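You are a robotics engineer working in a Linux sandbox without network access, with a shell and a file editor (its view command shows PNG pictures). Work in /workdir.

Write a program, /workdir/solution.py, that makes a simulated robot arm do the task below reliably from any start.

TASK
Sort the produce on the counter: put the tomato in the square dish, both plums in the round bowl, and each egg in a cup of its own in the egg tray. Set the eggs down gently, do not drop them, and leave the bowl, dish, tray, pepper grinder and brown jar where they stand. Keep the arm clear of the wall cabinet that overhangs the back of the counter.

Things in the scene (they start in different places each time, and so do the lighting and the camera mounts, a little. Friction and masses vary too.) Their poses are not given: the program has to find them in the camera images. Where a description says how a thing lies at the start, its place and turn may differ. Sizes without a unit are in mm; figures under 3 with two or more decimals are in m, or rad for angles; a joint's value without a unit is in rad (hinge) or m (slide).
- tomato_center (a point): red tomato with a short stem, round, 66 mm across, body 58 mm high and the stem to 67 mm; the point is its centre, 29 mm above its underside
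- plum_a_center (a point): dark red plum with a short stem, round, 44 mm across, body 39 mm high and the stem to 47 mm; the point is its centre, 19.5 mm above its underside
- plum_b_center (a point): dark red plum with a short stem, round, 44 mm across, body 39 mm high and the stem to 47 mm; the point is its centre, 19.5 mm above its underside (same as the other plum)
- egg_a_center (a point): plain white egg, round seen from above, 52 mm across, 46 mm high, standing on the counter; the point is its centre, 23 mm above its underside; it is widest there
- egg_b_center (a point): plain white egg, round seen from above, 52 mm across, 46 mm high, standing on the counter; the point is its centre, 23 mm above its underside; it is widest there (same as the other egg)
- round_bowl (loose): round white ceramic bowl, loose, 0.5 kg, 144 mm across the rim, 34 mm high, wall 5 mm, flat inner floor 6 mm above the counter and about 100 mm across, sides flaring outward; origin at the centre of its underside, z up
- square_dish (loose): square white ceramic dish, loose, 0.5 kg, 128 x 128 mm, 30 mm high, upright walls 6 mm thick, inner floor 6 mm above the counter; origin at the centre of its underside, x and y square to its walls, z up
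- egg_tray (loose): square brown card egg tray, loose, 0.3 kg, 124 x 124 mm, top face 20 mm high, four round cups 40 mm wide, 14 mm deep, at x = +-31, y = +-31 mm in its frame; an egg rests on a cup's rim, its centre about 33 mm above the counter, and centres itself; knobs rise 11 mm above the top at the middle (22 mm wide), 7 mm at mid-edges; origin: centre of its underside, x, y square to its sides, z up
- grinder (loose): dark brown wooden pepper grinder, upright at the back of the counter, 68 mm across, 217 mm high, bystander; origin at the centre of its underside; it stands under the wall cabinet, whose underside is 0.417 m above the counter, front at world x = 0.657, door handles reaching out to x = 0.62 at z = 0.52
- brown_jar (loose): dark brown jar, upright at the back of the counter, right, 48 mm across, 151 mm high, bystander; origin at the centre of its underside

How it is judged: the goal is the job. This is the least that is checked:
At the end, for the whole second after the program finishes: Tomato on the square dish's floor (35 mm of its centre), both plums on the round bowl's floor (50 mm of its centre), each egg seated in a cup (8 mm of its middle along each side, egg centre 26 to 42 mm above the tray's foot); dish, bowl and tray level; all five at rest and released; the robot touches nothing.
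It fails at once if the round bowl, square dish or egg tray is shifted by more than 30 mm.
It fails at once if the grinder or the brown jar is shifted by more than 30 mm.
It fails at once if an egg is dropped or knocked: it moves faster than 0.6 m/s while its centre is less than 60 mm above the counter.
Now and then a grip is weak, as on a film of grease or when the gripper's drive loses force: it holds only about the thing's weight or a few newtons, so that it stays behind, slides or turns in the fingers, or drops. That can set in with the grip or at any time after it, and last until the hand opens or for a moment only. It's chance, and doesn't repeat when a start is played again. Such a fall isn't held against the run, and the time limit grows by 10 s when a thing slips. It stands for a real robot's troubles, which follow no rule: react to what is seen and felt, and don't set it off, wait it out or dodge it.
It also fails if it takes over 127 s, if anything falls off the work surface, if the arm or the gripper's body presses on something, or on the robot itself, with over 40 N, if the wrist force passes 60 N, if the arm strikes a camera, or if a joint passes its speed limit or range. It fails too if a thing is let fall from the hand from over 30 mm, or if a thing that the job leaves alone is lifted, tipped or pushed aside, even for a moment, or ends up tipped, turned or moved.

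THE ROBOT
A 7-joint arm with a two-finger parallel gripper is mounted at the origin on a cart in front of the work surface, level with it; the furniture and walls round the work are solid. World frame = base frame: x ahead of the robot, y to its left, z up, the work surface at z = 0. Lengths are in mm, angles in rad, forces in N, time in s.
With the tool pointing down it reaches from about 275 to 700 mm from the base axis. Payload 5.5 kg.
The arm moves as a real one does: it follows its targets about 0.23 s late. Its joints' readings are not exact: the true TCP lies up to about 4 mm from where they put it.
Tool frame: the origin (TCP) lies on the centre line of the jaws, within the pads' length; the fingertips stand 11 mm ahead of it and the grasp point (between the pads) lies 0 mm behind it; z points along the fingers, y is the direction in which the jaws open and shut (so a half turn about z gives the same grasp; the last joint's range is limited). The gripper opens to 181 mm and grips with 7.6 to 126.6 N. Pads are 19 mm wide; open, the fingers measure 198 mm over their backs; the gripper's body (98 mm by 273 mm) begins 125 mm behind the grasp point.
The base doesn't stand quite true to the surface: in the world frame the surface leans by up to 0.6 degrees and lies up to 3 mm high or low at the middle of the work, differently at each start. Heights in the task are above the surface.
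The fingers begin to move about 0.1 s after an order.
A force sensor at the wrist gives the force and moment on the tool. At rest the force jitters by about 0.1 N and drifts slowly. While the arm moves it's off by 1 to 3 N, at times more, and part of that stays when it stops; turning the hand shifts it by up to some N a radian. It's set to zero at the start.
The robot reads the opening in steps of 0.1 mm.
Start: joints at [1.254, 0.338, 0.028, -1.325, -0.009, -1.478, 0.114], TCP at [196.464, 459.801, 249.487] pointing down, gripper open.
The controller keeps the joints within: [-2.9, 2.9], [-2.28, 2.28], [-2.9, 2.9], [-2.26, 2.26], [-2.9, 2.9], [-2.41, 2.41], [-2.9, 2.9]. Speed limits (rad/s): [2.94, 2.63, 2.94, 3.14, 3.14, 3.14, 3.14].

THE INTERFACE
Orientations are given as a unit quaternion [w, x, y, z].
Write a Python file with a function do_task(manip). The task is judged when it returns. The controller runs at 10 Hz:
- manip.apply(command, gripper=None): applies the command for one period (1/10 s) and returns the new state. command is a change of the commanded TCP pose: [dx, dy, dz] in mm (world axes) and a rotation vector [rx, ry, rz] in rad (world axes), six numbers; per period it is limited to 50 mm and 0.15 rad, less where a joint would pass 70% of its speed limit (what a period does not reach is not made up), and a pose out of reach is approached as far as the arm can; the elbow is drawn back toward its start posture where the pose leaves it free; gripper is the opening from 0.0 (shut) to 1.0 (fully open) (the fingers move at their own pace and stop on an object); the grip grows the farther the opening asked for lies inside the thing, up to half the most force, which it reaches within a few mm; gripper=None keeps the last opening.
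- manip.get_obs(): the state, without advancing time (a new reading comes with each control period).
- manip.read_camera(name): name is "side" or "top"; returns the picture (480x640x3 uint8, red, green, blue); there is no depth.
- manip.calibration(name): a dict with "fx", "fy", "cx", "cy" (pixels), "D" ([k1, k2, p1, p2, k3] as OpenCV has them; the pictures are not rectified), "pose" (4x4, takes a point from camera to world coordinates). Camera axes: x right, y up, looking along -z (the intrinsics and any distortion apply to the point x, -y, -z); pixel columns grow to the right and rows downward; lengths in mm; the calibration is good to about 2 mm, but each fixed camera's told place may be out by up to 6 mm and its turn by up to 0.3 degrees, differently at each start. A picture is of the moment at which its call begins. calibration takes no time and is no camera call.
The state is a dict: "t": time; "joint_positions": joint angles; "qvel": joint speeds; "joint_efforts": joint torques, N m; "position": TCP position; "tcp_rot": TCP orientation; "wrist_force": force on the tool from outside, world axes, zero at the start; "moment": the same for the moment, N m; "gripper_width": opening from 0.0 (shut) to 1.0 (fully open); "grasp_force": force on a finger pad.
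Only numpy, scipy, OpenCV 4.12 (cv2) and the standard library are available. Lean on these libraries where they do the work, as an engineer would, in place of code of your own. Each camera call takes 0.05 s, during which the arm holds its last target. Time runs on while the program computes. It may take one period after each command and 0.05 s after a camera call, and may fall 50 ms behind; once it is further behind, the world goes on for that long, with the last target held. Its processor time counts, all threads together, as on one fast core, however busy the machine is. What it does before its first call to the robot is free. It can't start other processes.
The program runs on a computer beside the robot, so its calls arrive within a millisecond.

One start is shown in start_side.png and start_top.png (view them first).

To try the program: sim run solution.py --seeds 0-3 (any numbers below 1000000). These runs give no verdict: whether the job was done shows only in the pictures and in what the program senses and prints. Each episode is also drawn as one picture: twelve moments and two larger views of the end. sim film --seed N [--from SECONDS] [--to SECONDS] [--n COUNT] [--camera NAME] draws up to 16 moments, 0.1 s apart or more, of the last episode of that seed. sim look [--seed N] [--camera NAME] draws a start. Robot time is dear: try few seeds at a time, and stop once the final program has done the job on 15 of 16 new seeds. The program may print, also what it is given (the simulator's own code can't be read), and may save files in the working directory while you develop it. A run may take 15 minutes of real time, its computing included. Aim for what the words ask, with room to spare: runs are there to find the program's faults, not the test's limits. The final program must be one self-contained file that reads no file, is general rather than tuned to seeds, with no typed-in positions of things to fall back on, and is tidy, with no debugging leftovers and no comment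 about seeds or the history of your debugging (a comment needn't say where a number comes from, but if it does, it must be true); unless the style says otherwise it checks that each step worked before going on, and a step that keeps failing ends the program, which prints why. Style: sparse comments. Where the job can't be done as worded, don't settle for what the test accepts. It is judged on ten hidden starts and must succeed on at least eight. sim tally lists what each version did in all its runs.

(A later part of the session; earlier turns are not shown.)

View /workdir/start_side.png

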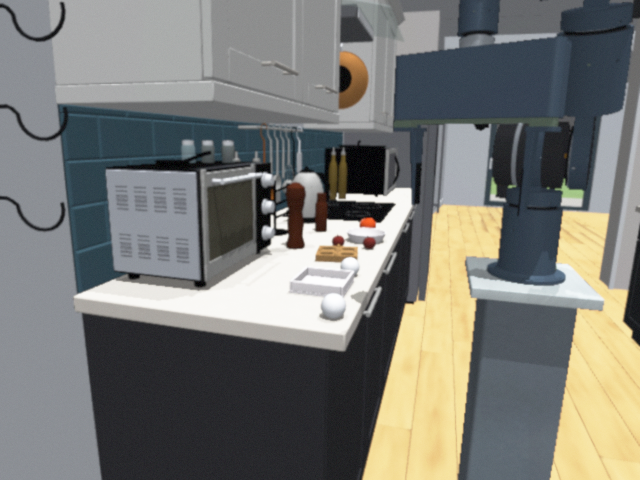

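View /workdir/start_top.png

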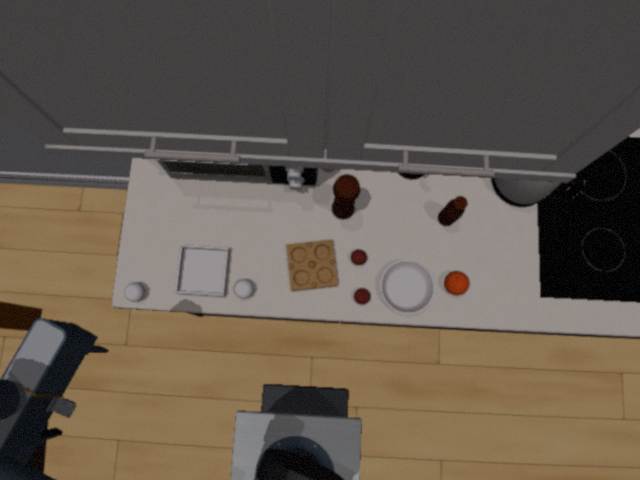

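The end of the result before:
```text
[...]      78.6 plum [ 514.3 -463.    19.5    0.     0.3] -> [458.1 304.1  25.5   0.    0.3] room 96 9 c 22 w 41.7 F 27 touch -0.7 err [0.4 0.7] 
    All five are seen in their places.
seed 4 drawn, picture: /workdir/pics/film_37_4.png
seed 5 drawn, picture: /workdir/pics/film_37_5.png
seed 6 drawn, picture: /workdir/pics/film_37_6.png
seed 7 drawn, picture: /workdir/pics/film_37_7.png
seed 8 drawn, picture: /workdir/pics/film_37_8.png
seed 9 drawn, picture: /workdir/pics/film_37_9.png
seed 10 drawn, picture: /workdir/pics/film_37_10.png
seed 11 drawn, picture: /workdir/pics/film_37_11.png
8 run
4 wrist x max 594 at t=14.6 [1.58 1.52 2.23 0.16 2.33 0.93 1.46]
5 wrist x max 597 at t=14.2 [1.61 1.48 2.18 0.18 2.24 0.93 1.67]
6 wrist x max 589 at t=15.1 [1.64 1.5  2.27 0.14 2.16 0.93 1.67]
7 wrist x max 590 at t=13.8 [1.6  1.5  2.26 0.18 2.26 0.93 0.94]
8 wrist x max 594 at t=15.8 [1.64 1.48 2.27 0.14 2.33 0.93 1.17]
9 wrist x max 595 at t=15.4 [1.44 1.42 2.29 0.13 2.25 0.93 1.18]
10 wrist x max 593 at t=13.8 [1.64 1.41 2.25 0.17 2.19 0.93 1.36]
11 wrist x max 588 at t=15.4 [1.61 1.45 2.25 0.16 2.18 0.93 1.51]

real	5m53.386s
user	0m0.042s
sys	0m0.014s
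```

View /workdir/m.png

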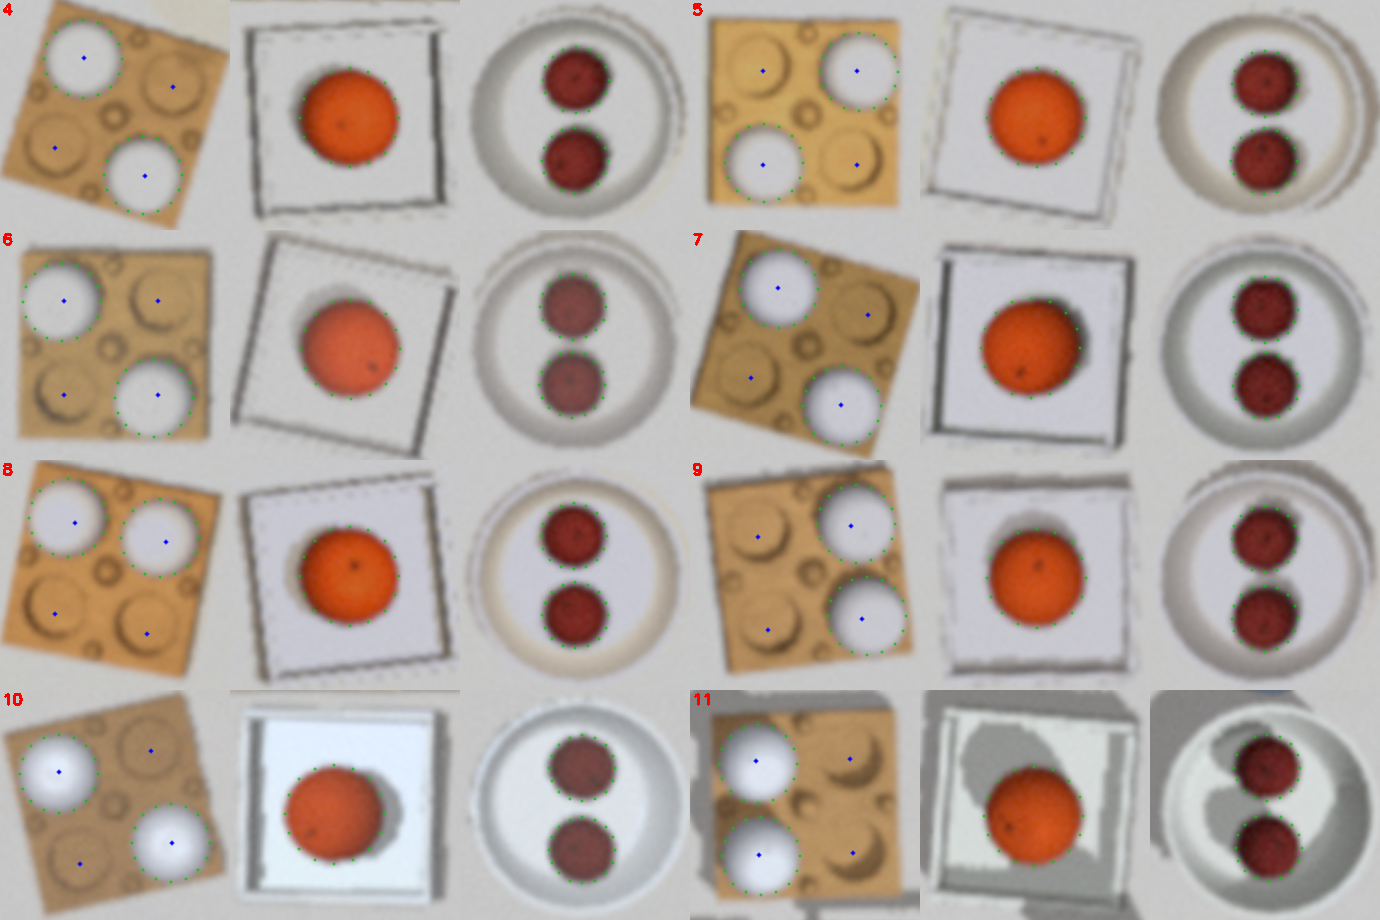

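```bash
cd /workdir; python3 plot.py 8 68.6 71.3 99.5 102.5| cut -c1-90; python3 plot.py 9 84 87.5| cut -c1-90;python3 plot.py 11 74.5 77| cut -c1-90
cat > moved.py <<'E'
import pickle,sys
from solution import *
for s in sys.argv[1:]:
    d=pickle.load(open(f'data/r{s}.pkl','rb'));cam=Camera(d['cal']);V=[View(cam,[v[1]]) for v in d['views']];tr=V[0].tray();o=[]
    for v in V[3:]:
        g=gradient(v.warmth)
        def fit(p):
            P,N=square_outline(62,p[2]);return -outward_slope(g,P+p[:2],N).mean()
        p=polish(fit,np.r_[tr.xy,tr.yaw],[2,2,.03]);o.append('%.1f/%.1f°'%(norm(p[:2]-tr.xy),np.degrees(p[2]-tr.yaw)))
    di=V[0].dish();bo=V[0].bowl(di)
    for t in(di,bo):
        m=(abs(norm(PLAN-t.xy)-66)<8) if t is bo else abs(abs(t.local(PLAN)).max(-1)-61)<7
        P=PLAN[m];a=V[0].grey[m]
        o.append(t.kind+' %.1f'%norm(polish(lambda p:np.corrcoef(a,sample(V[-1].grey,P+p))[0,1],np.zeros(2),[2,2])))
    print(s,*o)
E
python3 moved.py 1 2 3 4 5 6 7 8 9 10 11
```

```text

68.6 dz  -0.5 p  488.8 -297.6  40.7 F  -1.8   6.4   0.5 g 48.2 w 48.9 gf 13.6
68.7 dz  -0.5 p  488.8 -297.6  40.2 F  -1.9   6.4   0.6 g 48.2 w 48.9 gf 13.6
68.8 dz  -0.5 p  488.8 -297.6  39.7 F  -2.2   6.5   0.8 g 48.2 w 48.9 gf 13.6
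68.9 dz  -0.5 p  488.7 -297.6  39.1 F  -2.1   6.3   0.8 g 48.2 w 48.9 gf 13.6
69.0 dz  -0.5 p  488.7 -297.5  38.6 F  -2.1   6.5   0.6 g 48.2 w 48.9 gf 13.6
69.1 dz  -0.5 p  488.7 -297.5  38.1 F  -2.1   6.3   0.6 g 48.2 w 48.9 gf 13.6
69.2 dz  -0.5 p  488.7 -297.5  37.6 F  -2.2   6.5   0.7 g 48.2 w 48.9 gf 13.6
69.3 dz  -0.5 p  488.7 -297.5  37.1 F  -2.2   6.7   0.8 g 48.2 w 48.9 gf 13.6
69.4 dz  -0.5 p  488.7 -297.5  36.6 F  -2.2   6.8   0.7 g 48.2 w 48.9 gf 13.6
69.5 dz  -0.5 p  488.7 -297.5  36.1 F  -2.2   6.6   0.5 g 48.2 w 48.9 gf 13.6
69.6 dz  -0.5 p  488.7 -297.5  35.6 F  -2.2   6.6   0.6 g 48.2 w 48.9 gf 13.6
69.7 dz  -0.5 p  488.7 -297.5  35.1 F  -2.0   6.2   0.5 g 48.2 w 48.9 gf 13.6
69.8 dz  -0.5 p  488.7 -297.5  34.6 F  -2.0   6.6   0.7 g 48.2 w 48.9 gf 13.8
69.9 dz  -0.5 p  488.8 -297.6  34.2 F  -2.1   7.1   6.4 g 48.2 w 48.9 gf 14.6
70.0 dz   1.9 p  489.0 -297.8  34.0 F  -2.2   7.3   9.8 g 48.2 w 48.9 gf 14.2
70.1 dz   0.0 p  489.0 -297.8  34.0 F  -2.3   7.5  10.0 g 48.9 w 49.0 gf 13.7
70.2 dz   0.0 p  489.1 -297.9  34.0 F  -2.7   7.8  10.7 g 53.0 w 49.0 gf 11.5
70.3 dz   0.0 p  489.4 -297.3  33.9 F  -1.8  13.4  14.9 g 57.0 w 52.4 gf 7.8
70.4 dz   0.0 p  489.8 -297.0  33.9 F   0.1  14.6  18.1 g 61.1 w 56.3 gf 9.4
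70.5 dz   0.0 p  489.9 -296.8  33.9 F   1.0  15.5  20.9 g 61.1 w 60.4 gf 10.9
70.6 dz   0.0 p  490.0 -296.6  33.8 F  -0.1  16.0  22.6 g 61.1 w 61.0 gf 11.7
70.7 dz   0.0 p  490.1 -296.5  33.8 F  -1.1  15.8  23.2 g 61.1 w 61.0 gf 12.1
70.8 dz   1.2 p  490.1 -296.5  33.8 F  -2.1  15.1  23.7 g 61.1 w 61.0 gf 12.4
70.9 dz   3.6 p  490.2 -296.5  33.8 F  -1.9  15.2  24.3 g 61.1 w 61.0 gf 12.7
71.0 dz   7.2 p  490.0 -296.5  33.9 F   6.3  12.1  19.9 g 61.1 w 61.0 gf 10.5
71.1 dz  10.9 p  486.3 -295.3  35.0 F  -1.4   6.6  -1.0 g 61.1 w 61.1 gf 0.1
71.2 dz  13.3 p  482.8 -294.4  40.5 F  -2.8   7.6  -1.8 g 61.1 w 61.1 gf 0.0

99.5 dz   0.0 p  501.4 -236.8  42.8 F   0.5  -0.5  -0.4 g 62.8 w 62.8 gf 0.0
99.6 dz   0.0 p  501.2 -236.8  42.8 F   0.5  -0.4  -0.5 g 62.8 w 62.8 gf 0.0
99.7 dz   1.3 p  501.4 -236.8  43.4 F   0.7  -0.7  -0.1 g 62.8 w 62.9 gf 0.0
99.8 dz   3.9 p  501.2 -236.7  44.4 F   0.8  -0.7  -0.2 g 62.8 w 62.9 gf 0.0
99.9 dz   7.8 p  500.0 -236.3  45.9 F   1.3  -0.5  -0.5 g 62.8 w 62.9 gf 0.0
100.0 dz  11.7 p  497.1 -235.1  48.8 F   0.7   0.0  -1.4 g 62.8 w 62.9 gf 0.0
100.1 dz  13.1 p  496.7 -234.9  56.1 F   0.5   0.0  -1.5 g 62.8 w 62.9 gf 0.0
100.2 dz  11.7 p  499.4 -236.0  67.9 F   0.6  -0.9  -0.6 g 62.8 w 62.9 gf 0.0
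100.3 dz   7.8 p  501.0 -236.6  80.3 F   0.9  -0.6   0.2 g 62.8 w 62.9 gf 0.0
100.4 dz   3.9 p  501.7 -236.9  91.1 F   0.5  -0.6   0.3 g 62.8 w 62.9 gf 0.0
100.5 dz   1.3 p  501.9 -236.9  98.7 F   0.9   0.0   0.6 g 62.8 w 62.9 gf 0.0
100.6 dz   0.1 p  501.7 -236.9 103.1 F   0.7  -0.7   0.4 g 62.8 w 62.9 gf 0.0
100.7 dz   0.3 p  501.0 -236.6 105.0 F   0.7  -0.4  -0.1 g 62.8 w 62.9 gf 0.0
100.8 dz   0.7 p  500.7 -236.4 106.6 F   0.8  -1.1  -0.8 g 62.8 w 62.9 gf 0.0
100.9 dz   1.0 p  499.6 -237.6 109.3 F   2.4  -0.2   0.3 g 62.8 w 62.9 gf 0.0
101.0 dz   1.3 p  490.4 -237.1 110.1 F   1.0   0.1  -0.5 g 62.8 w 62.9 gf 0.0
101.1 dz   1.4 p  478.4 -235.0 110.9 F  -0.1   0.5  -0.5 g 62.8 w 62.9 gf 0.0
101.2 dz   1.4 p  465.9 -232.8 112.2 F  -0.8   0.8   0.0 g 62.8 w 62.9 gf 0.0
101.3 dz   1.4 p  452.0 -230.6 113.8 F  -0.1   0.7   0.5 g 62.8 w 62.9 gf 0.0
101.4 dz   1.4 p  437.4 -228.1 115.3 F  -1.0   1.2  -0.8 g 62.8 w 62.9 gf 0.0
101.5 dz   1.4 p  422.6 -225.6 116.7 F  -1.2   2.3   0.6 g 62.8 w 62.9 gf 0.0
101.6 dz   1.4 p  407.6 -223.1 118.1 F  -1.3   1.7   0.1 g 62.8 w 62.9 gf 0.0
101.7 dz   1.4 p  392.5 -220.5 119.6 F  -1.7   2.5  -0.9 g 62.8 w 62.9 gf 0.0
101.8 dz   1.4 p  377.4 -218.0 121.0 F  -2.2   1.8   0.0 g 62.8 w 62.9 gf 0.0
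101.9 dz   1.4 p  362.4 -215.5 122.4 F  -2.1   3.1  -0.4 g 62.8 w 62.9 gf 0.0
102.0 dz   1.4 p  347.4 -212.6 123.8 F  -2.8   3.3  -0.7 g 62.8 w 62.9 gf 0.0
102.1 dz   1.4 p  333.0 -209.1 125.1 F  -1.6   3.6  -0.1 g 62.8 w 62.9 gf 0.0
102.2 dz   1.4 p  318.9 -205.7 126.3 F  -2.9   4.0  -0.8 g 62.8 w 62.9 gf 0.0
102.3 dz   1.4 p  304.5 -203.7 127.8 F  -2.1   5.6  -0.7 g 62.8 w 62.9 gf 0.0
102.4 dz   1.3 p  290.4 -201.8 129.2 F  -2.2   5.6  -1.4 g 62.8 w 62.9 gf 0.0
[(9.3, 7), (9.4, 12), (9.5, 13), (9.6, 15), (9.7, 10), (17.1, 11), (17.2, 11), (17.4, 12),

84.0 dz  -1.1 p  479.0  311.9  49.8 F  -2.7  -2.1  -0.3 g 48.0 w 49.2 gf 4.6
84.1 dz  -1.1 p  479.1  312.0  49.1 F  -2.7  -2.1  -0.5 g 48.0 w 49.2 gf 4.6
84.2 dz  -1.1 p  479.1  312.0  48.1 F  -2.4  -2.2  -0.6 g 48.0 w 49.2 gf 4.6
84.3 dz  -1.1 p  479.0  311.9  46.9 F  -2.6  -2.1  -0.2 g 48.0 w 49.2 gf 4.6
84.4 dz  -1.1 p  479.0  311.9  45.7 F  -2.2  -1.9  -0.3 g 48.0 w 49.2 gf 4.6
84.5 dz  -1.1 p  479.0  311.8  44.6 F  -2.8  -1.9  -0.4 g 48.0 w 49.2 gf 4.6
84.6 dz  -1.1 p  479.0  311.8  43.5 F  -2.5  -1.9  -0.3 g 48.0 w 49.2 gf 4.6
84.7 dz  -1.1 p  479.0  311.8  42.4 F  -2.5  -2.3  -0.1 g 48.0 w 49.2 gf 4.6
84.8 dz  -0.5 p  479.0  311.8  41.3 F  -2.5  -2.2  -0.1 g 48.0 w 49.2 gf 4.6
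84.9 dz  -0.5 p  479.0  311.8  40.4 F  -2.5  -1.8   0.3 g 48.0 w 49.2 gf 4.6
85.0 dz  -0.5 p  479.0  311.9  39.8 F  -2.2  -1.9   0.5 g 48.0 w 49.2 gf 4.6
85.1 dz  -0.5 p  479.0  311.9  39.3 F  -2.2  -1.8   0.4 g 48.0 w 49.2 gf 4.6
85.2 dz  -0.5 p  479.0  311.9  38.7 F  -2.1  -1.9   0.4 g 48.0 w 49.2 gf 4.6
85.3 dz  -0.5 p  479.0  311.9  38.2 F  -2.2  -1.5   0.3 g 48.0 w 49.2 gf 4.6
85.4 dz  -0.5 p  479.0  311.9  37.7 F  -2.1  -1.8   0.2 g 48.0 w 49.2 gf 4.6
85.5 dz  -0.5 p  479.0  311.8  37.1 F  -2.2  -1.7   0.2 g 48.0 w 49.2 gf 4.6
85.6 dz  -0.5 p  479.0  311.8  36.6 F  -2.0  -1.8   0.2 g 48.0 w 49.2 gf 4.6
85.7 dz  -0.5 p  479.0  311.8  36.1 F  -2.1  -2.0   0.3 g 48.0 w 49.2 gf 4.6
85.8 dz  -0.5 p  479.0  311.8  35.6 F  -2.3  -1.8   0.4 g 48.0 w 49.2 gf 4.6
85.9 dz  -0.5 p  478.9  311.8  35.1 F  -2.4  -1.8   0.1 g 48.0 w 49.2 gf 4.6
86.0 dz  -0.5 p  478.9  311.8  34.6 F  -2.4  -1.8   0.3 g 48.0 w 49.2 gf 4.6
86.1 dz  -0.5 p  479.0  311.8  34.1 F  -2.2  -1.9   0.5 g 48.0 w 49.2 gf 4.6
86.2 dz  -0.5 p  479.0  311.8  33.6 F  -2.4  -1.8   1.3 g 48.0 w 49.2 gf 4.9
86.3 dz  -0.5 p  479.1  311.9  33.2 F  -2.7  -2.2   5.4 g 48.0 w 49.2 gf 5.5
86.4 dz   2.2 p  479.3  311.9  33.0 F  -2.6  -2.0   9.6 g 48.0 w 49.3 gf 6.0
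86.5 dz   0.0 p  479.2  311.8  33.0 F  -1.8  -1.6   8.5 g 49.3 w 49.4 gf 4.9
86.6 dz   0.0 p  479.1  311.8  33.0 F  -0.7  -0.9   7.4 g 53.3 w 49.3 gf 4.8
86.7 dz   0.0 p  479.4  311.0  33.2 F  -2.5  -5.2   6.0 g 57.2 w 52.7 gf 3.0
86.8 dz   0.0 p  479.4  310.8  33.2 F  -0.2  -5.4   5.7 g 61.2 w 56.6 gf 3.0
86.9 dz   0.0 p  479.3  310.8  33.3 F  -0.4  -5.5   5.8 g 61.2 w 60.5 gf 3.0
87.0 dz   0.0 p  479.2  310.7  33.3 F   0.0  -5.2   5.3 g 61.2 w 61.1 gf 2.7
87.1 dz   0.0 p  479.1  310.7  33.4 F   0.5  -4.4   4.7 g 61.2 w 61.2 gf 2.4
87.2 dz   1.5 p  478.9  310.9  33.3 F   0.4  -4.4   4.8 g 61.2 w 61.2 gf 2.5
87.3 dz   4.5 p  478.1  310.7  33.2 F   1.3  -1.4   7.2 g 61.2 w 61.2 gf 3.8
87.4 dz   8.9 p  476.7  309.8  33.3 F   1.0   0.1   6.6 g 61.2 w 61.2 gf 3.6
[(8.7, 10), (8.8, 11), (8.9, 11), (9.0, 11), (9.1, 7), (17.1, 13), (17.2, 15), (17.3, 16),

74.5 dz  -3.1 p  514.4  -44.0  58.9 F  -2.4   1.0  -0.3 g 48.1 w 48.9 gf 31.2
74.6 dz  -1.5 p  514.3  -44.0  54.4 F  -2.5   1.6  -0.7 g 48.1 w 48.9 gf 31.2
74.7 dz  -0.5 p  514.3  -44.0  51.3 F  -2.4   1.1  -1.1 g 48.1 w 48.9 gf 31.2
74.8 dz   0.0 p  514.3  -44.0  49.5 F  -2.6   1.1  -0.7 g 48.1 w 48.9 gf 31.2
74.9 dz  -1.1 p  514.5  -44.0  48.7 F  -2.5   1.3  -0.5 g 48.1 w 48.9 gf 31.2
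75.0 dz  -1.1 p  514.7  -44.0  48.0 F  -2.4   1.4  -0.4 g 48.1 w 48.9 gf 31.2
75.1 dz  -1.1 p  514.8  -43.9  47.2 F  -2.3   1.3  -0.5 g 48.1 w 48.9 gf 31.2
75.2 dz  -1.1 p  515.0  -43.9  46.1 F  -2.4   1.4  -0.5 g 48.1 w 48.9 gf 31.2
75.3 dz  -1.1 p  514.5  -44.0  44.7 F  -2.4   1.1  -0.4 g 48.1 w 48.9 gf 31.2
75.4 dz  -1.1 p  514.2  -44.0  43.4 F  -2.4   1.0  -0.7 g 48.1 w 48.9 gf 31.2
75.5 dz  -1.1 p  514.4  -44.0  42.5 F  -2.3   1.0   1.0 g 48.1 w 48.9 gf 31.3
75.6 dz  -1.1 p  514.9  -44.0  41.6 F  -1.3   2.1   6.0 g 48.1 w 48.9 gf 31.4
75.7 dz   3.7 p  515.4  -43.9  40.9 F   0.7   2.4  11.0 g 48.1 w 48.9 gf 31.6
75.8 dz   0.0 p  515.3  -43.9  40.9 F   2.1   2.6  13.0 g 48.9 w 48.9 gf 31.7
75.9 dz   0.0 p  515.1  -43.9  41.0 F   3.8   2.7  11.6 g 53.0 w 49.2 gf 16.6
76.0 dz   0.0 p  514.4  -44.0  40.9 F  -2.0   1.2   0.3 g 57.1 w 52.5 gf 0.0
76.1 dz   0.0 p  512.8  -44.2  40.8 F  -2.5   1.1   0.2 g 61.3 w 56.5 gf 0.0
76.2 dz   0.0 p  511.8  -44.1  40.7 F  -2.3   0.9  -0.1 g 61.3 w 60.6 gf 0.0
76.3 dz   0.0 p  511.5  -44.1  40.9 F  -3.2   1.2  -0.2 g 61.3 w 61.2 gf 0.0
76.4 dz   0.0 p  513.0  -44.0  41.9 F  -2.2   1.2  -0.2 g 61.3 w 61.3 gf 0.0
76.5 dz   1.3 p  513.9  -44.0  42.6 F  -2.3   1.2  -0.4 g 61.3 w 61.3 gf 0.0
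76.6 dz   3.9 p  513.9  -44.0  43.1 F  -2.4   1.1  -0.5 g 61.3 w 61.3 gf 0.0
76.7 dz   7.8 p  513.3  -44.0  43.7 F  -2.4   1.0  -0.3 g 61.3 w 61.3 gf 0.0
76.8 dz  11.7 p  512.1  -44.1  46.0 F  -2.7   1.2  -1.5 g 61.3 w 61.3 gf 0.0
76.9 dz  12.9 p  512.3  -43.7  53.6 F  -2.4   1.1  -1.7 g 61.3 w 61.3 gf 0.0
[(8.8, 7), (8.9, 12), (9.0, 12), (9.1, 12), (17.9, 9), (18.0, 11), (18.1, 14), (31.4, 12),
1 0.0/0.0° 0.0/0.0° 0.0/0.0° 0.0/0.0° 1.9/-0.0° 2.0/0.0° dish 0.0 bowl 0.0
2 0.0/0.0° 0.7/-0.2° 0.7/-0.2° 0.7/-0.2° 2.2/-0.9° dish 0.0 bowl 0.0
3 0.0/-0.0° 0.0/-0.0° 0.2/-0.1° 0.3/-0.1° 0.3/-0.1° dish 0.0 bowl 0.0
4 0.0/-0.0° 0.2/-0.0° 0.3/-0.0° 0.2/-0.0° 0.3/-0.0° 0.1/-0.0° dish 0.0 bowl 0.0
5 0.0/0.0° 1.8/-0.2° 2.0/-0.0° 0.0/0.0° 0.0/0.0° dish 0.0 bowl 0.0
6 0.0/0.0° 0.0/0.0° 0.0/0.0° 0.0/0.0° 0.0/0.0° dish 0.0 bowl 0.1
7 0.0/0.0° 0.1/0.0° 0.0/0.0° 0.3/0.2° 0.3/0.1° dish 0.0 bowl 0.0
8 0.1/-0.0° 0.1/-0.0° 0.0/0.0° 4.9/0.9° 4.9/0.9° 4.9/0.9° dish 0.0 bowl 0.0
9 0.3/0.1° 0.3/0.1° 0.3/0.1° 0.3/0.0° 4.6/0.4° 4.6/0.3° 4.9/0.4° dish 0.0 bowl 0.0
10 0.1/-0.0° 0.1/0.1° 0.1/0.1° 0.2/0.2° 0.1/0.3° dish 0.0 bowl 0.0
11 0.0/0.0° 0.0/0.1° 0.2/0.4° 0.5/0.7° 0.6/0.7° dish 0.0 bowl 0.1
```

```bash
cd /workdir; python3 - <<'E'
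s=open('solution.py').read()
def rep(a,b):
    global s
    assert s.count(a)==1,a
    s=s.replace(a,b)
rep('''            raise Failure("the egg tray is not to be seen")
''','''            raise Failure("the egg tray is not to be seen")
        return self.tray_near(Thing("tray", guess[:2], guess[2]))

    def tray_near(self, guess):
''')
rep('''        p = polish(fit, guess, [1.5, 1.5, 0.03])
        return Thing("tray"''','''        p = polish(fit, np.append(guess.xy, guess.yaw), [1.5, 1.5, 0.03])
        return Thing("tray"''')
rep("        self.trust = None\n","        self.trust = None\n        self.seen_tray = None\n")
rep("        tray, dish = view.tray(), view.dish()","        self.seen_tray, dish = view.tray(), view.dish()")
rep("fixtures = [tray, dish","fixtures = [self.seen_tray, dish")
rep('''            self.find_produce(self.view())
''','''            view = self.view()
            tray = view.tray_near(self.seen_tray)
            if 3 < norm(tray.xy - self.seen_tray.xy) < 12:
                self.seen_tray, self.scene.fixtures["tray"] = tray, self.locate(tray, PLAN_Z)
            self.find_produce(view)
''')
a=s.index("        forces = [self.state");b=s.index("            forces.append")
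s=s[:a]+'''        forces = [self.state["wrist_force"][2]]
        highest = min(highest, self.pose[2])
        heights = np.r_[np.arange(self.pose[2], highest, -0.22 * CREEP), np.arange(highest, lowest, -0.1 * CREEP)]
        for z in np.r_[heights[1:].clip(lowest), [lowest] * 3]:
            if stop and stop():
                break
            self.step(with_z(self.pose, z))
'''+s[b:]
rep('''        if not arm.grip(diameter):
            arm.release(pick_opening)
            return "the grip missed"
''','''        for _ in range(2):
            if arm.grip(diameter):
                break
            print(f"{item.kind}: the grip does not feel firm")
            arm.release(pick_opening)
        else:
            return "it could not be gripped"
''')
rep('''        touch = arm.touch_down(seat + 4, seat - 7, arm.is_empty)
''','''        tip_drop = move.drop[2] - tool_points(move.drop[None], finger_points(diameter))[..., 2].min()
        lowest = max(seat - 5, self.scene.ground(move.drop[:2]) + tip_drop + 2.5)
        touch = arm.touch_down(seat + 5, lowest, arm.is_empty)
''')
rep("CUP_SEAT = 10.0","CUP_SEAT = 11.0")
open('solution.py','w').write(s)
import pickle,numpy as np
for sd in range(1,12):
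    L=pickle.load(open(f'data/r{sd}.pkl','rb'))['log'];gf=np.array([o['grasp_force'] for _,_,o in L]);w=np.array([o['gripper_width']*181 for _,_,o in L]);out=[]
    for i in range(20,len(L)):
        if gf[i]>4 and gf[i-20:i].max()<=4 and w[i]>30:
            j=i
            while gf[j-1]>.03:j-=1
            out.append('%.0f:%.1f'%(w[i],(w[j]-w[i])/2))
    print(sd,*out)
E
python3 plot.py 9 37.3 40.3 | cut -c1-90
```

```text
1 41:1.5 63:1.8 50:0.8 49:0.3 49:0.4 41:0.4
2 63:1.0 50:1.5 42:0.3 42:0.0 50:1.5
3 62:5.1 42:1.0 49:0.4 49:0.8 42:0.9
4 62:2.4 49:0.4 41:0.8 41:0.3 41:0.3 50:2.2
5 63:0.8 50:1.5 42:0.0 50:0.3 42:0.4
6 64:8.1 50:1.5 41:1.4 42:1.5 49:1.4
7 49:2.0 63:1.0 41:0.3 50:0.4 42:0.4
8 63:0.3 42:1.0 50:1.5 49:0.4 41:0.0 50:0.4
9 50:1.3 63:1.0 63:1.0 42:1.5 49:0.9 42:0.4 50:0.9
10 64:0.9 50:0.4 42:1.0 50:1.8 41:4.7
11 62:0.4 41:1.3 50:1.5 49:0.9 42:0.0

37.4 dz  -4.3 p  443.8  458.5  43.0 F  -4.7  -1.7  -0.3 g 88.0 w 88.0 gf 0.0
37.5 dz  -2.2 p  443.7  458.4  36.7 F  -4.3  -1.6  -0.6 g 88.0 w 88.0 gf 0.0
37.6 dz  -0.7 p  443.7  458.4  32.3 F  -4.7  -1.9  -0.7 g 88.0 w 88.0 gf 0.0
37.7 dz   0.0 p  443.7  458.4  29.7 F  -4.6  -1.5  -0.4 g 88.0 w 88.0 gf 0.0
37.8 dz   0.0 p  443.8  458.6  28.6 F  -4.7  -1.4  -0.3 g 88.0 w 88.0 gf 0.0
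37.9 dz   0.0 p  443.9  458.6  27.8 F  -4.7  -1.5  -0.2 g 88.0 w 88.0 gf 0.0
38.0 dz   0.0 p  443.8  458.5  27.2 F  -4.5  -1.6  -0.1 g 84.0 w 88.0 gf 0.0
38.1 dz   0.0 p  443.6  458.3  26.7 F  -4.5  -1.7  -0.1 g 80.0 w 84.5 gf 0.0
38.2 dz   0.0 p  443.5  458.2  26.3 F  -4.7  -1.4  -0.2 g 76.0 w 80.6 gf 0.0
38.3 dz   0.0 p  443.4  458.0  25.8 F  -4.7  -1.6  -0.0 g 72.0 w 76.7 gf 0.0
38.4 dz   0.0 p  443.2  457.9  25.4 F  -4.6  -1.5  -0.1 g 68.0 w 72.6 gf 0.0
38.5 dz   0.0 p  443.1  457.8  25.0 F  -4.8  -1.7  -0.6 g 67.0 w 68.6 gf 0.0
38.6 dz   0.0 p  443.2  457.9  25.5 F  -4.7  -1.7  -0.2 g 66.0 w 67.1 gf 0.0
38.7 dz   0.0 p  443.6  458.2  26.4 F  -4.7  -1.6  -0.2 g 65.0 w 66.1 gf 0.0
38.8 dz   0.0 p  443.7  458.4  27.1 F  -4.8  -1.9   0.1 g 64.0 w 65.1 gf 0.1
38.9 dz   0.0 p  443.7  458.4  27.2 F  -5.0  -1.9  -0.1 g 63.0 w 64.1 gf 0.2
39.0 dz   0.0 p  443.7  458.4  27.2 F  -4.9  -1.5  -0.2 g 62.0 w 63.2 gf 6.5
39.1 dz   0.0 p  443.7  458.5  27.2 F  -5.2  -1.9   0.3 g 62.0 w 62.7 gf 29.0
39.2 dz   0.0 p  443.9  458.6  27.3 F  -4.8  -1.8  -0.1 g 62.0 w 62.3 gf 0.2
39.3 dz   0.0 p  443.9  458.6  27.3 F  -4.9  -1.7  -0.3 g 62.0 w 62.1 gf 2.2
39.4 dz   0.0 p  443.8  458.6  27.3 F  -4.8  -1.8  -0.2 g 62.1 w 62.1 gf 2.3
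39.5 dz   0.0 p  443.8  458.5  27.3 F  -4.8  -1.7  -0.3 g 70.7 w 62.1 gf 1.3
39.6 dz   0.0 p  443.8  458.5  27.3 F  -4.6  -1.6  -0.4 g 79.4 w 69.3 gf 0.2
39.7 dz   0.0 p  443.8  458.5  27.4 F  -4.7  -1.7  -0.2 g 88.0 w 77.7 gf 0.0
39.8 dz   0.0 p  443.8  458.5  27.3 F  -4.6  -1.5  -0.3 g 88.0 w 86.3 gf 0.0
39.9 dz   0.0 p  443.9  458.7  27.4 F  -4.6  -1.4  -0.3 g 88.0 w 87.8 gf 0.0
40.0 dz   0.0 p  443.9  458.7  27.3 F  -4.8  -1.5  -0.2 g 88.0 w 88.0 gf 0.0
40.1 dz   1.3 p  443.9  458.7  27.4 F  -4.8  -1.5  -0.3 g 88.0 w 88.0 gf 0.0
40.2 dz   3.9 p  444.1  458.9  27.7 F  -4.8  -1.7  -0.3 g 88.0 w 88.0 gf 0.0
40.3 dz   7.8 p  444.3  459.4  29.0 F  -4.3  -0.9  -0.2 g 88.0 w 88.0 gf 0.0
[(8.7, 10), (8.8, 11), (8.9, 11), (9.0, 11), (9.1, 7), (17.1, 13), (17.2, 15), (17.3, 16),
```

```bash
cd /workdir; python3 plot.py 6 19.9 22 | cut -c1-90;python3 plot.py 10 81.3 83 | cut -c1-90; python3 - <<'E'
import pickle
from solution import *
T=[]
for s in (3,4,6,9,10,11):
  d=pickle.load(open(f'data/r{s}.pkl','rb'));cam=Camera(d['cal'])
  for t,im,o in d['views'][1:3]:
    v=View(cam,[im]);R=Rotation.from_quat(o['tcp_rot'],scalar_first=True);sh=v.fingertip_shift(o['position'],R);K=8
    a=cv2.resize(np.clip(v.image*220,0,255).astype('u1'),None,fx=K,fy=K,interpolation=cv2.INTER_CUBIC)
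    px=lambda p:np.round((((p-PLAN_ORIGIN)/CELL+.5)*K-.5)[...,::-1]).astype(int)
    w=R.apply([(x,y,z) for x in(-9.5,9.5) for y in(-8.5,8.5) for z in range(11,-20,-5)])+o['position'];P=cam.slide(w[:,:2],w[:,2:],20)+sh
    for p in px(P):cv2.circle(a,tuple(p),2,(0,255,0),-1)
    T.append(cv2.getRectSubPix(a,(300,300),tuple(px(P.mean(0)).astype(float))))
cv2.imwrite('m.png',np.vstack([np.hstack(T[0::2]),np.hstack(T[1::2])])[...,::-1])
E
```

View /workdir/m.png

```text

19.9 dz  -2.2 p  477.5 -471.2  40.4 F   2.3  -1.4  -0.2 g 88.0 w 88.0 gf 0.0
20.0 dz  -0.7 p  477.6 -471.1  36.0 F   2.1  -1.6   0.7 g 88.0 w 88.0 gf 0.0
20.1 dz   0.0 p  477.7 -471.1  33.4 F   2.0  -1.5   0.3 g 88.0 w 88.0 gf 0.0
20.2 dz   0.0 p  477.8 -471.2  32.2 F   2.1  -1.6   0.8 g 88.0 w 88.0 gf 0.0
20.3 dz   0.0 p  477.9 -471.3  31.8 F   2.0  -1.7   0.6 g 88.0 w 88.0 gf 0.0
20.4 dz   0.0 p  477.9 -471.3  31.5 F   2.0  -1.6   0.6 g 88.0 w 88.0 gf 0.0
20.5 dz   0.0 p  477.9 -471.3  31.3 F   1.9  -1.6   0.7 g 84.0 w 88.0 gf 0.0
20.6 dz   0.0 p  477.8 -471.2  31.2 F   1.8  -1.8   0.8 g 80.0 w 84.5 gf 0.0
20.7 dz   0.0 p  477.8 -471.2  31.1 F   1.6  -1.3   1.3 g 76.0 w 80.6 gf 0.3
20.8 dz   0.0 p  477.7 -471.1  31.0 F   1.5  -1.2   1.3 g 72.0 w 76.7 gf 0.3
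20.9 dz   0.0 p  477.7 -471.1  31.0 F   1.4  -1.2   1.2 g 68.0 w 72.6 gf 0.3
21.0 dz   0.0 p  477.7 -471.1  30.9 F   1.4  -1.3   1.3 g 67.0 w 68.6 gf 0.3
21.1 dz   0.0 p  477.6 -471.1  30.9 F   1.5  -1.3   1.2 g 66.0 w 67.3 gf 0.3
21.2 dz   0.0 p  477.6 -471.0  30.8 F   1.5  -1.3   1.0 g 65.0 w 66.1 gf 0.3
21.3 dz   0.0 p  477.6 -471.0  30.8 F   1.7  -1.3   1.2 g 64.0 w 65.1 gf 0.3
21.4 dz   0.0 p  477.6 -471.0  30.8 F   1.6  -1.5   2.2 g 63.0 w 64.3 gf 9.3
21.5 dz   0.0 p  477.5 -471.0  30.8 F   2.5  -2.2   1.8 g 63.1 w 63.8 gf 32.4
21.6 dz   0.0 p  477.5 -471.0  30.8 F   2.6  -2.6   1.5 g 63.1 w 63.8 gf 29.3
21.7 dz   0.0 p  477.5 -471.0  30.8 F   2.6  -2.5   1.3 g 63.1 w 63.8 gf 29.2
21.8 dz   0.7 p  477.5 -470.9  30.8 F   2.4  -2.5   1.2 g 63.1 w 63.8 gf 29.2
21.9 dz   2.2 p  477.5 -470.9  30.8 F   2.5  -2.5   1.2 g 63.1 w 63.8 gf 29.2
[(8.6, 7), (8.7, 13), (8.8, 14), (8.9, 17), (15.9, 13), (16.0, 14), (16.1, 15), (62.2, 20)

81.4 dz   0.0 p  502.1  453.9  24.8 F   3.4   1.4   0.2 g 54.0 w 58.6 gf 0.0
81.5 dz   0.0 p  502.1  453.8  24.8 F   3.2   1.4   0.2 g 50.0 w 54.6 gf 0.0
81.6 dz   0.0 p  502.1  453.8  24.8 F   3.4   1.4   0.3 g 46.0 w 50.7 gf 0.0
81.7 dz   0.0 p  502.0  453.8  24.8 F   3.2   1.4   0.2 g 45.0 w 46.6 gf 0.0
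81.8 dz   0.0 p  502.0  453.8  24.8 F   3.2   1.3   0.3 g 44.0 w 45.2 gf 0.0
81.9 dz   0.0 p  502.0  453.8  24.7 F   3.2   1.3   0.3 g 43.0 w 44.2 gf 0.0
82.0 dz   0.0 p  502.0  453.8  24.7 F   3.3   1.3   0.3 g 42.0 w 43.2 gf 0.0
82.1 dz   0.0 p  502.0  453.7  24.7 F   3.1   1.1   0.6 g 41.0 w 42.1 gf 1.9
82.2 dz   0.0 p  502.0  453.7  24.7 F   3.0   1.3   1.0 g 40.0 w 41.4 gf 13.9
82.3 dz   0.0 p  502.0  453.7  24.7 F   3.1   1.3   1.1 g 40.2 w 40.8 gf 34.8
82.4 dz   0.0 p  501.9  453.7  24.7 F   3.3   1.4   1.0 g 40.2 w 40.9 gf 31.7
82.5 dz   0.0 p  502.0  453.7  24.7 F   3.3   1.6   0.8 g 40.2 w 40.9 gf 31.7
82.6 dz   0.7 p  502.0  453.7  24.7 F   3.4   1.5   0.8 g 40.2 w 40.9 gf 31.7
82.7 dz   2.1 p  501.9  453.7  24.7 F   3.5   1.5   0.9 g 40.2 w 40.9 gf 31.7
82.8 dz   4.2 p  501.9  453.7  24.7 F   3.5   1.5   1.0 g 40.2 w 40.9 gf 31.7
82.9 dz   6.4 p  500.9  452.5  24.7 F   3.1   1.8   0.8 g 40.2 w 40.9 gf 31.7
83.0 dz   7.8 p  499.2  450.0  26.4 F   2.6   1.2  -1.8 g 40.2 w 40.9 gf 31.7
[(7.9, 8), (8.0, 13), (8.1, 15), (8.2, 18), (15.3, 7), (15.4, 14), (15.6, 16), (15.7, 17),
```

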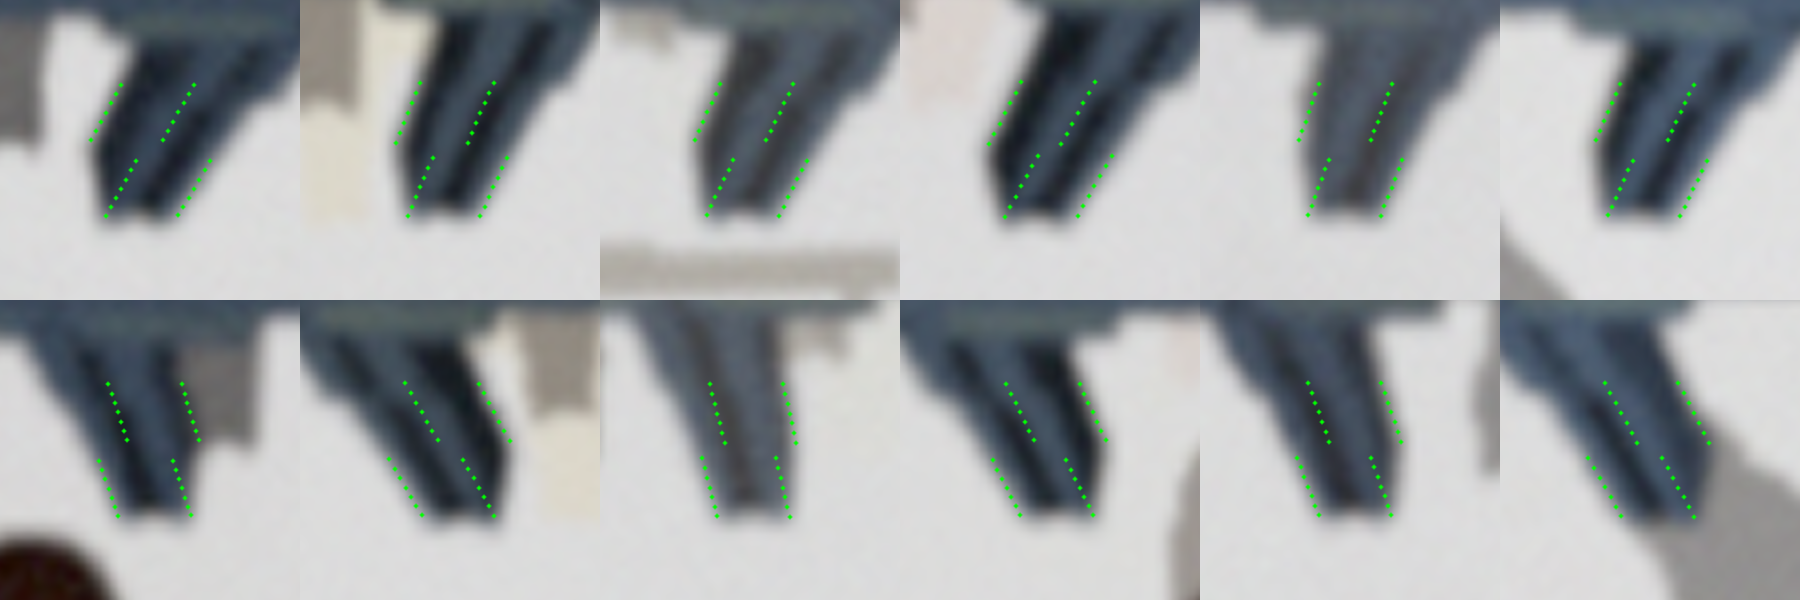

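```bash
cd /workdir; cat > tt.py <<'E'
import pickle
from common import load
from solution import *
T=[]
for s in range(24):
    if 0<s<12: d=pickle.load(open(f'data/r{s}.pkl','rb'));cam=Camera(d['cal']);v=View(cam,[d['views'][0][1]])
    else: d=load(s);cam=Camera(d['top_cal']);v=View(cam,d['top'])
    f=v.red_fruit(PLAN[...,0]<620)[0];K=4;o=[]
    for im in (v.image*200,np.dstack([v.redness*500,v.redness*500,v.red*120])):
        a=cv2.resize(np.clip(im,0,255).astype('u1'),None,fx=K,fy=K,interpolation=cv2.INTER_CUBIC)
        px=lambda p:np.round((((p-PLAN_ORIGIN)/CELL+.5)*K-.5)[...,::-1]).astype(int)
        for p in px(f.xy+33*directions(16)):cv2.circle(a,tuple(p),1,(0,255,0),-1)
        o.append(cv2.getRectSubPix(a,(164,164),tuple(px(f.xy).astype(float))))
    T.append(np.hstack(o))
cv2.imwrite('m.png',np.vstack([np.hstack(T[i:i+6]) for i in range(0,24,6)])[...,::-1])
E
python3 tt.py
```

View /workdir/m.png

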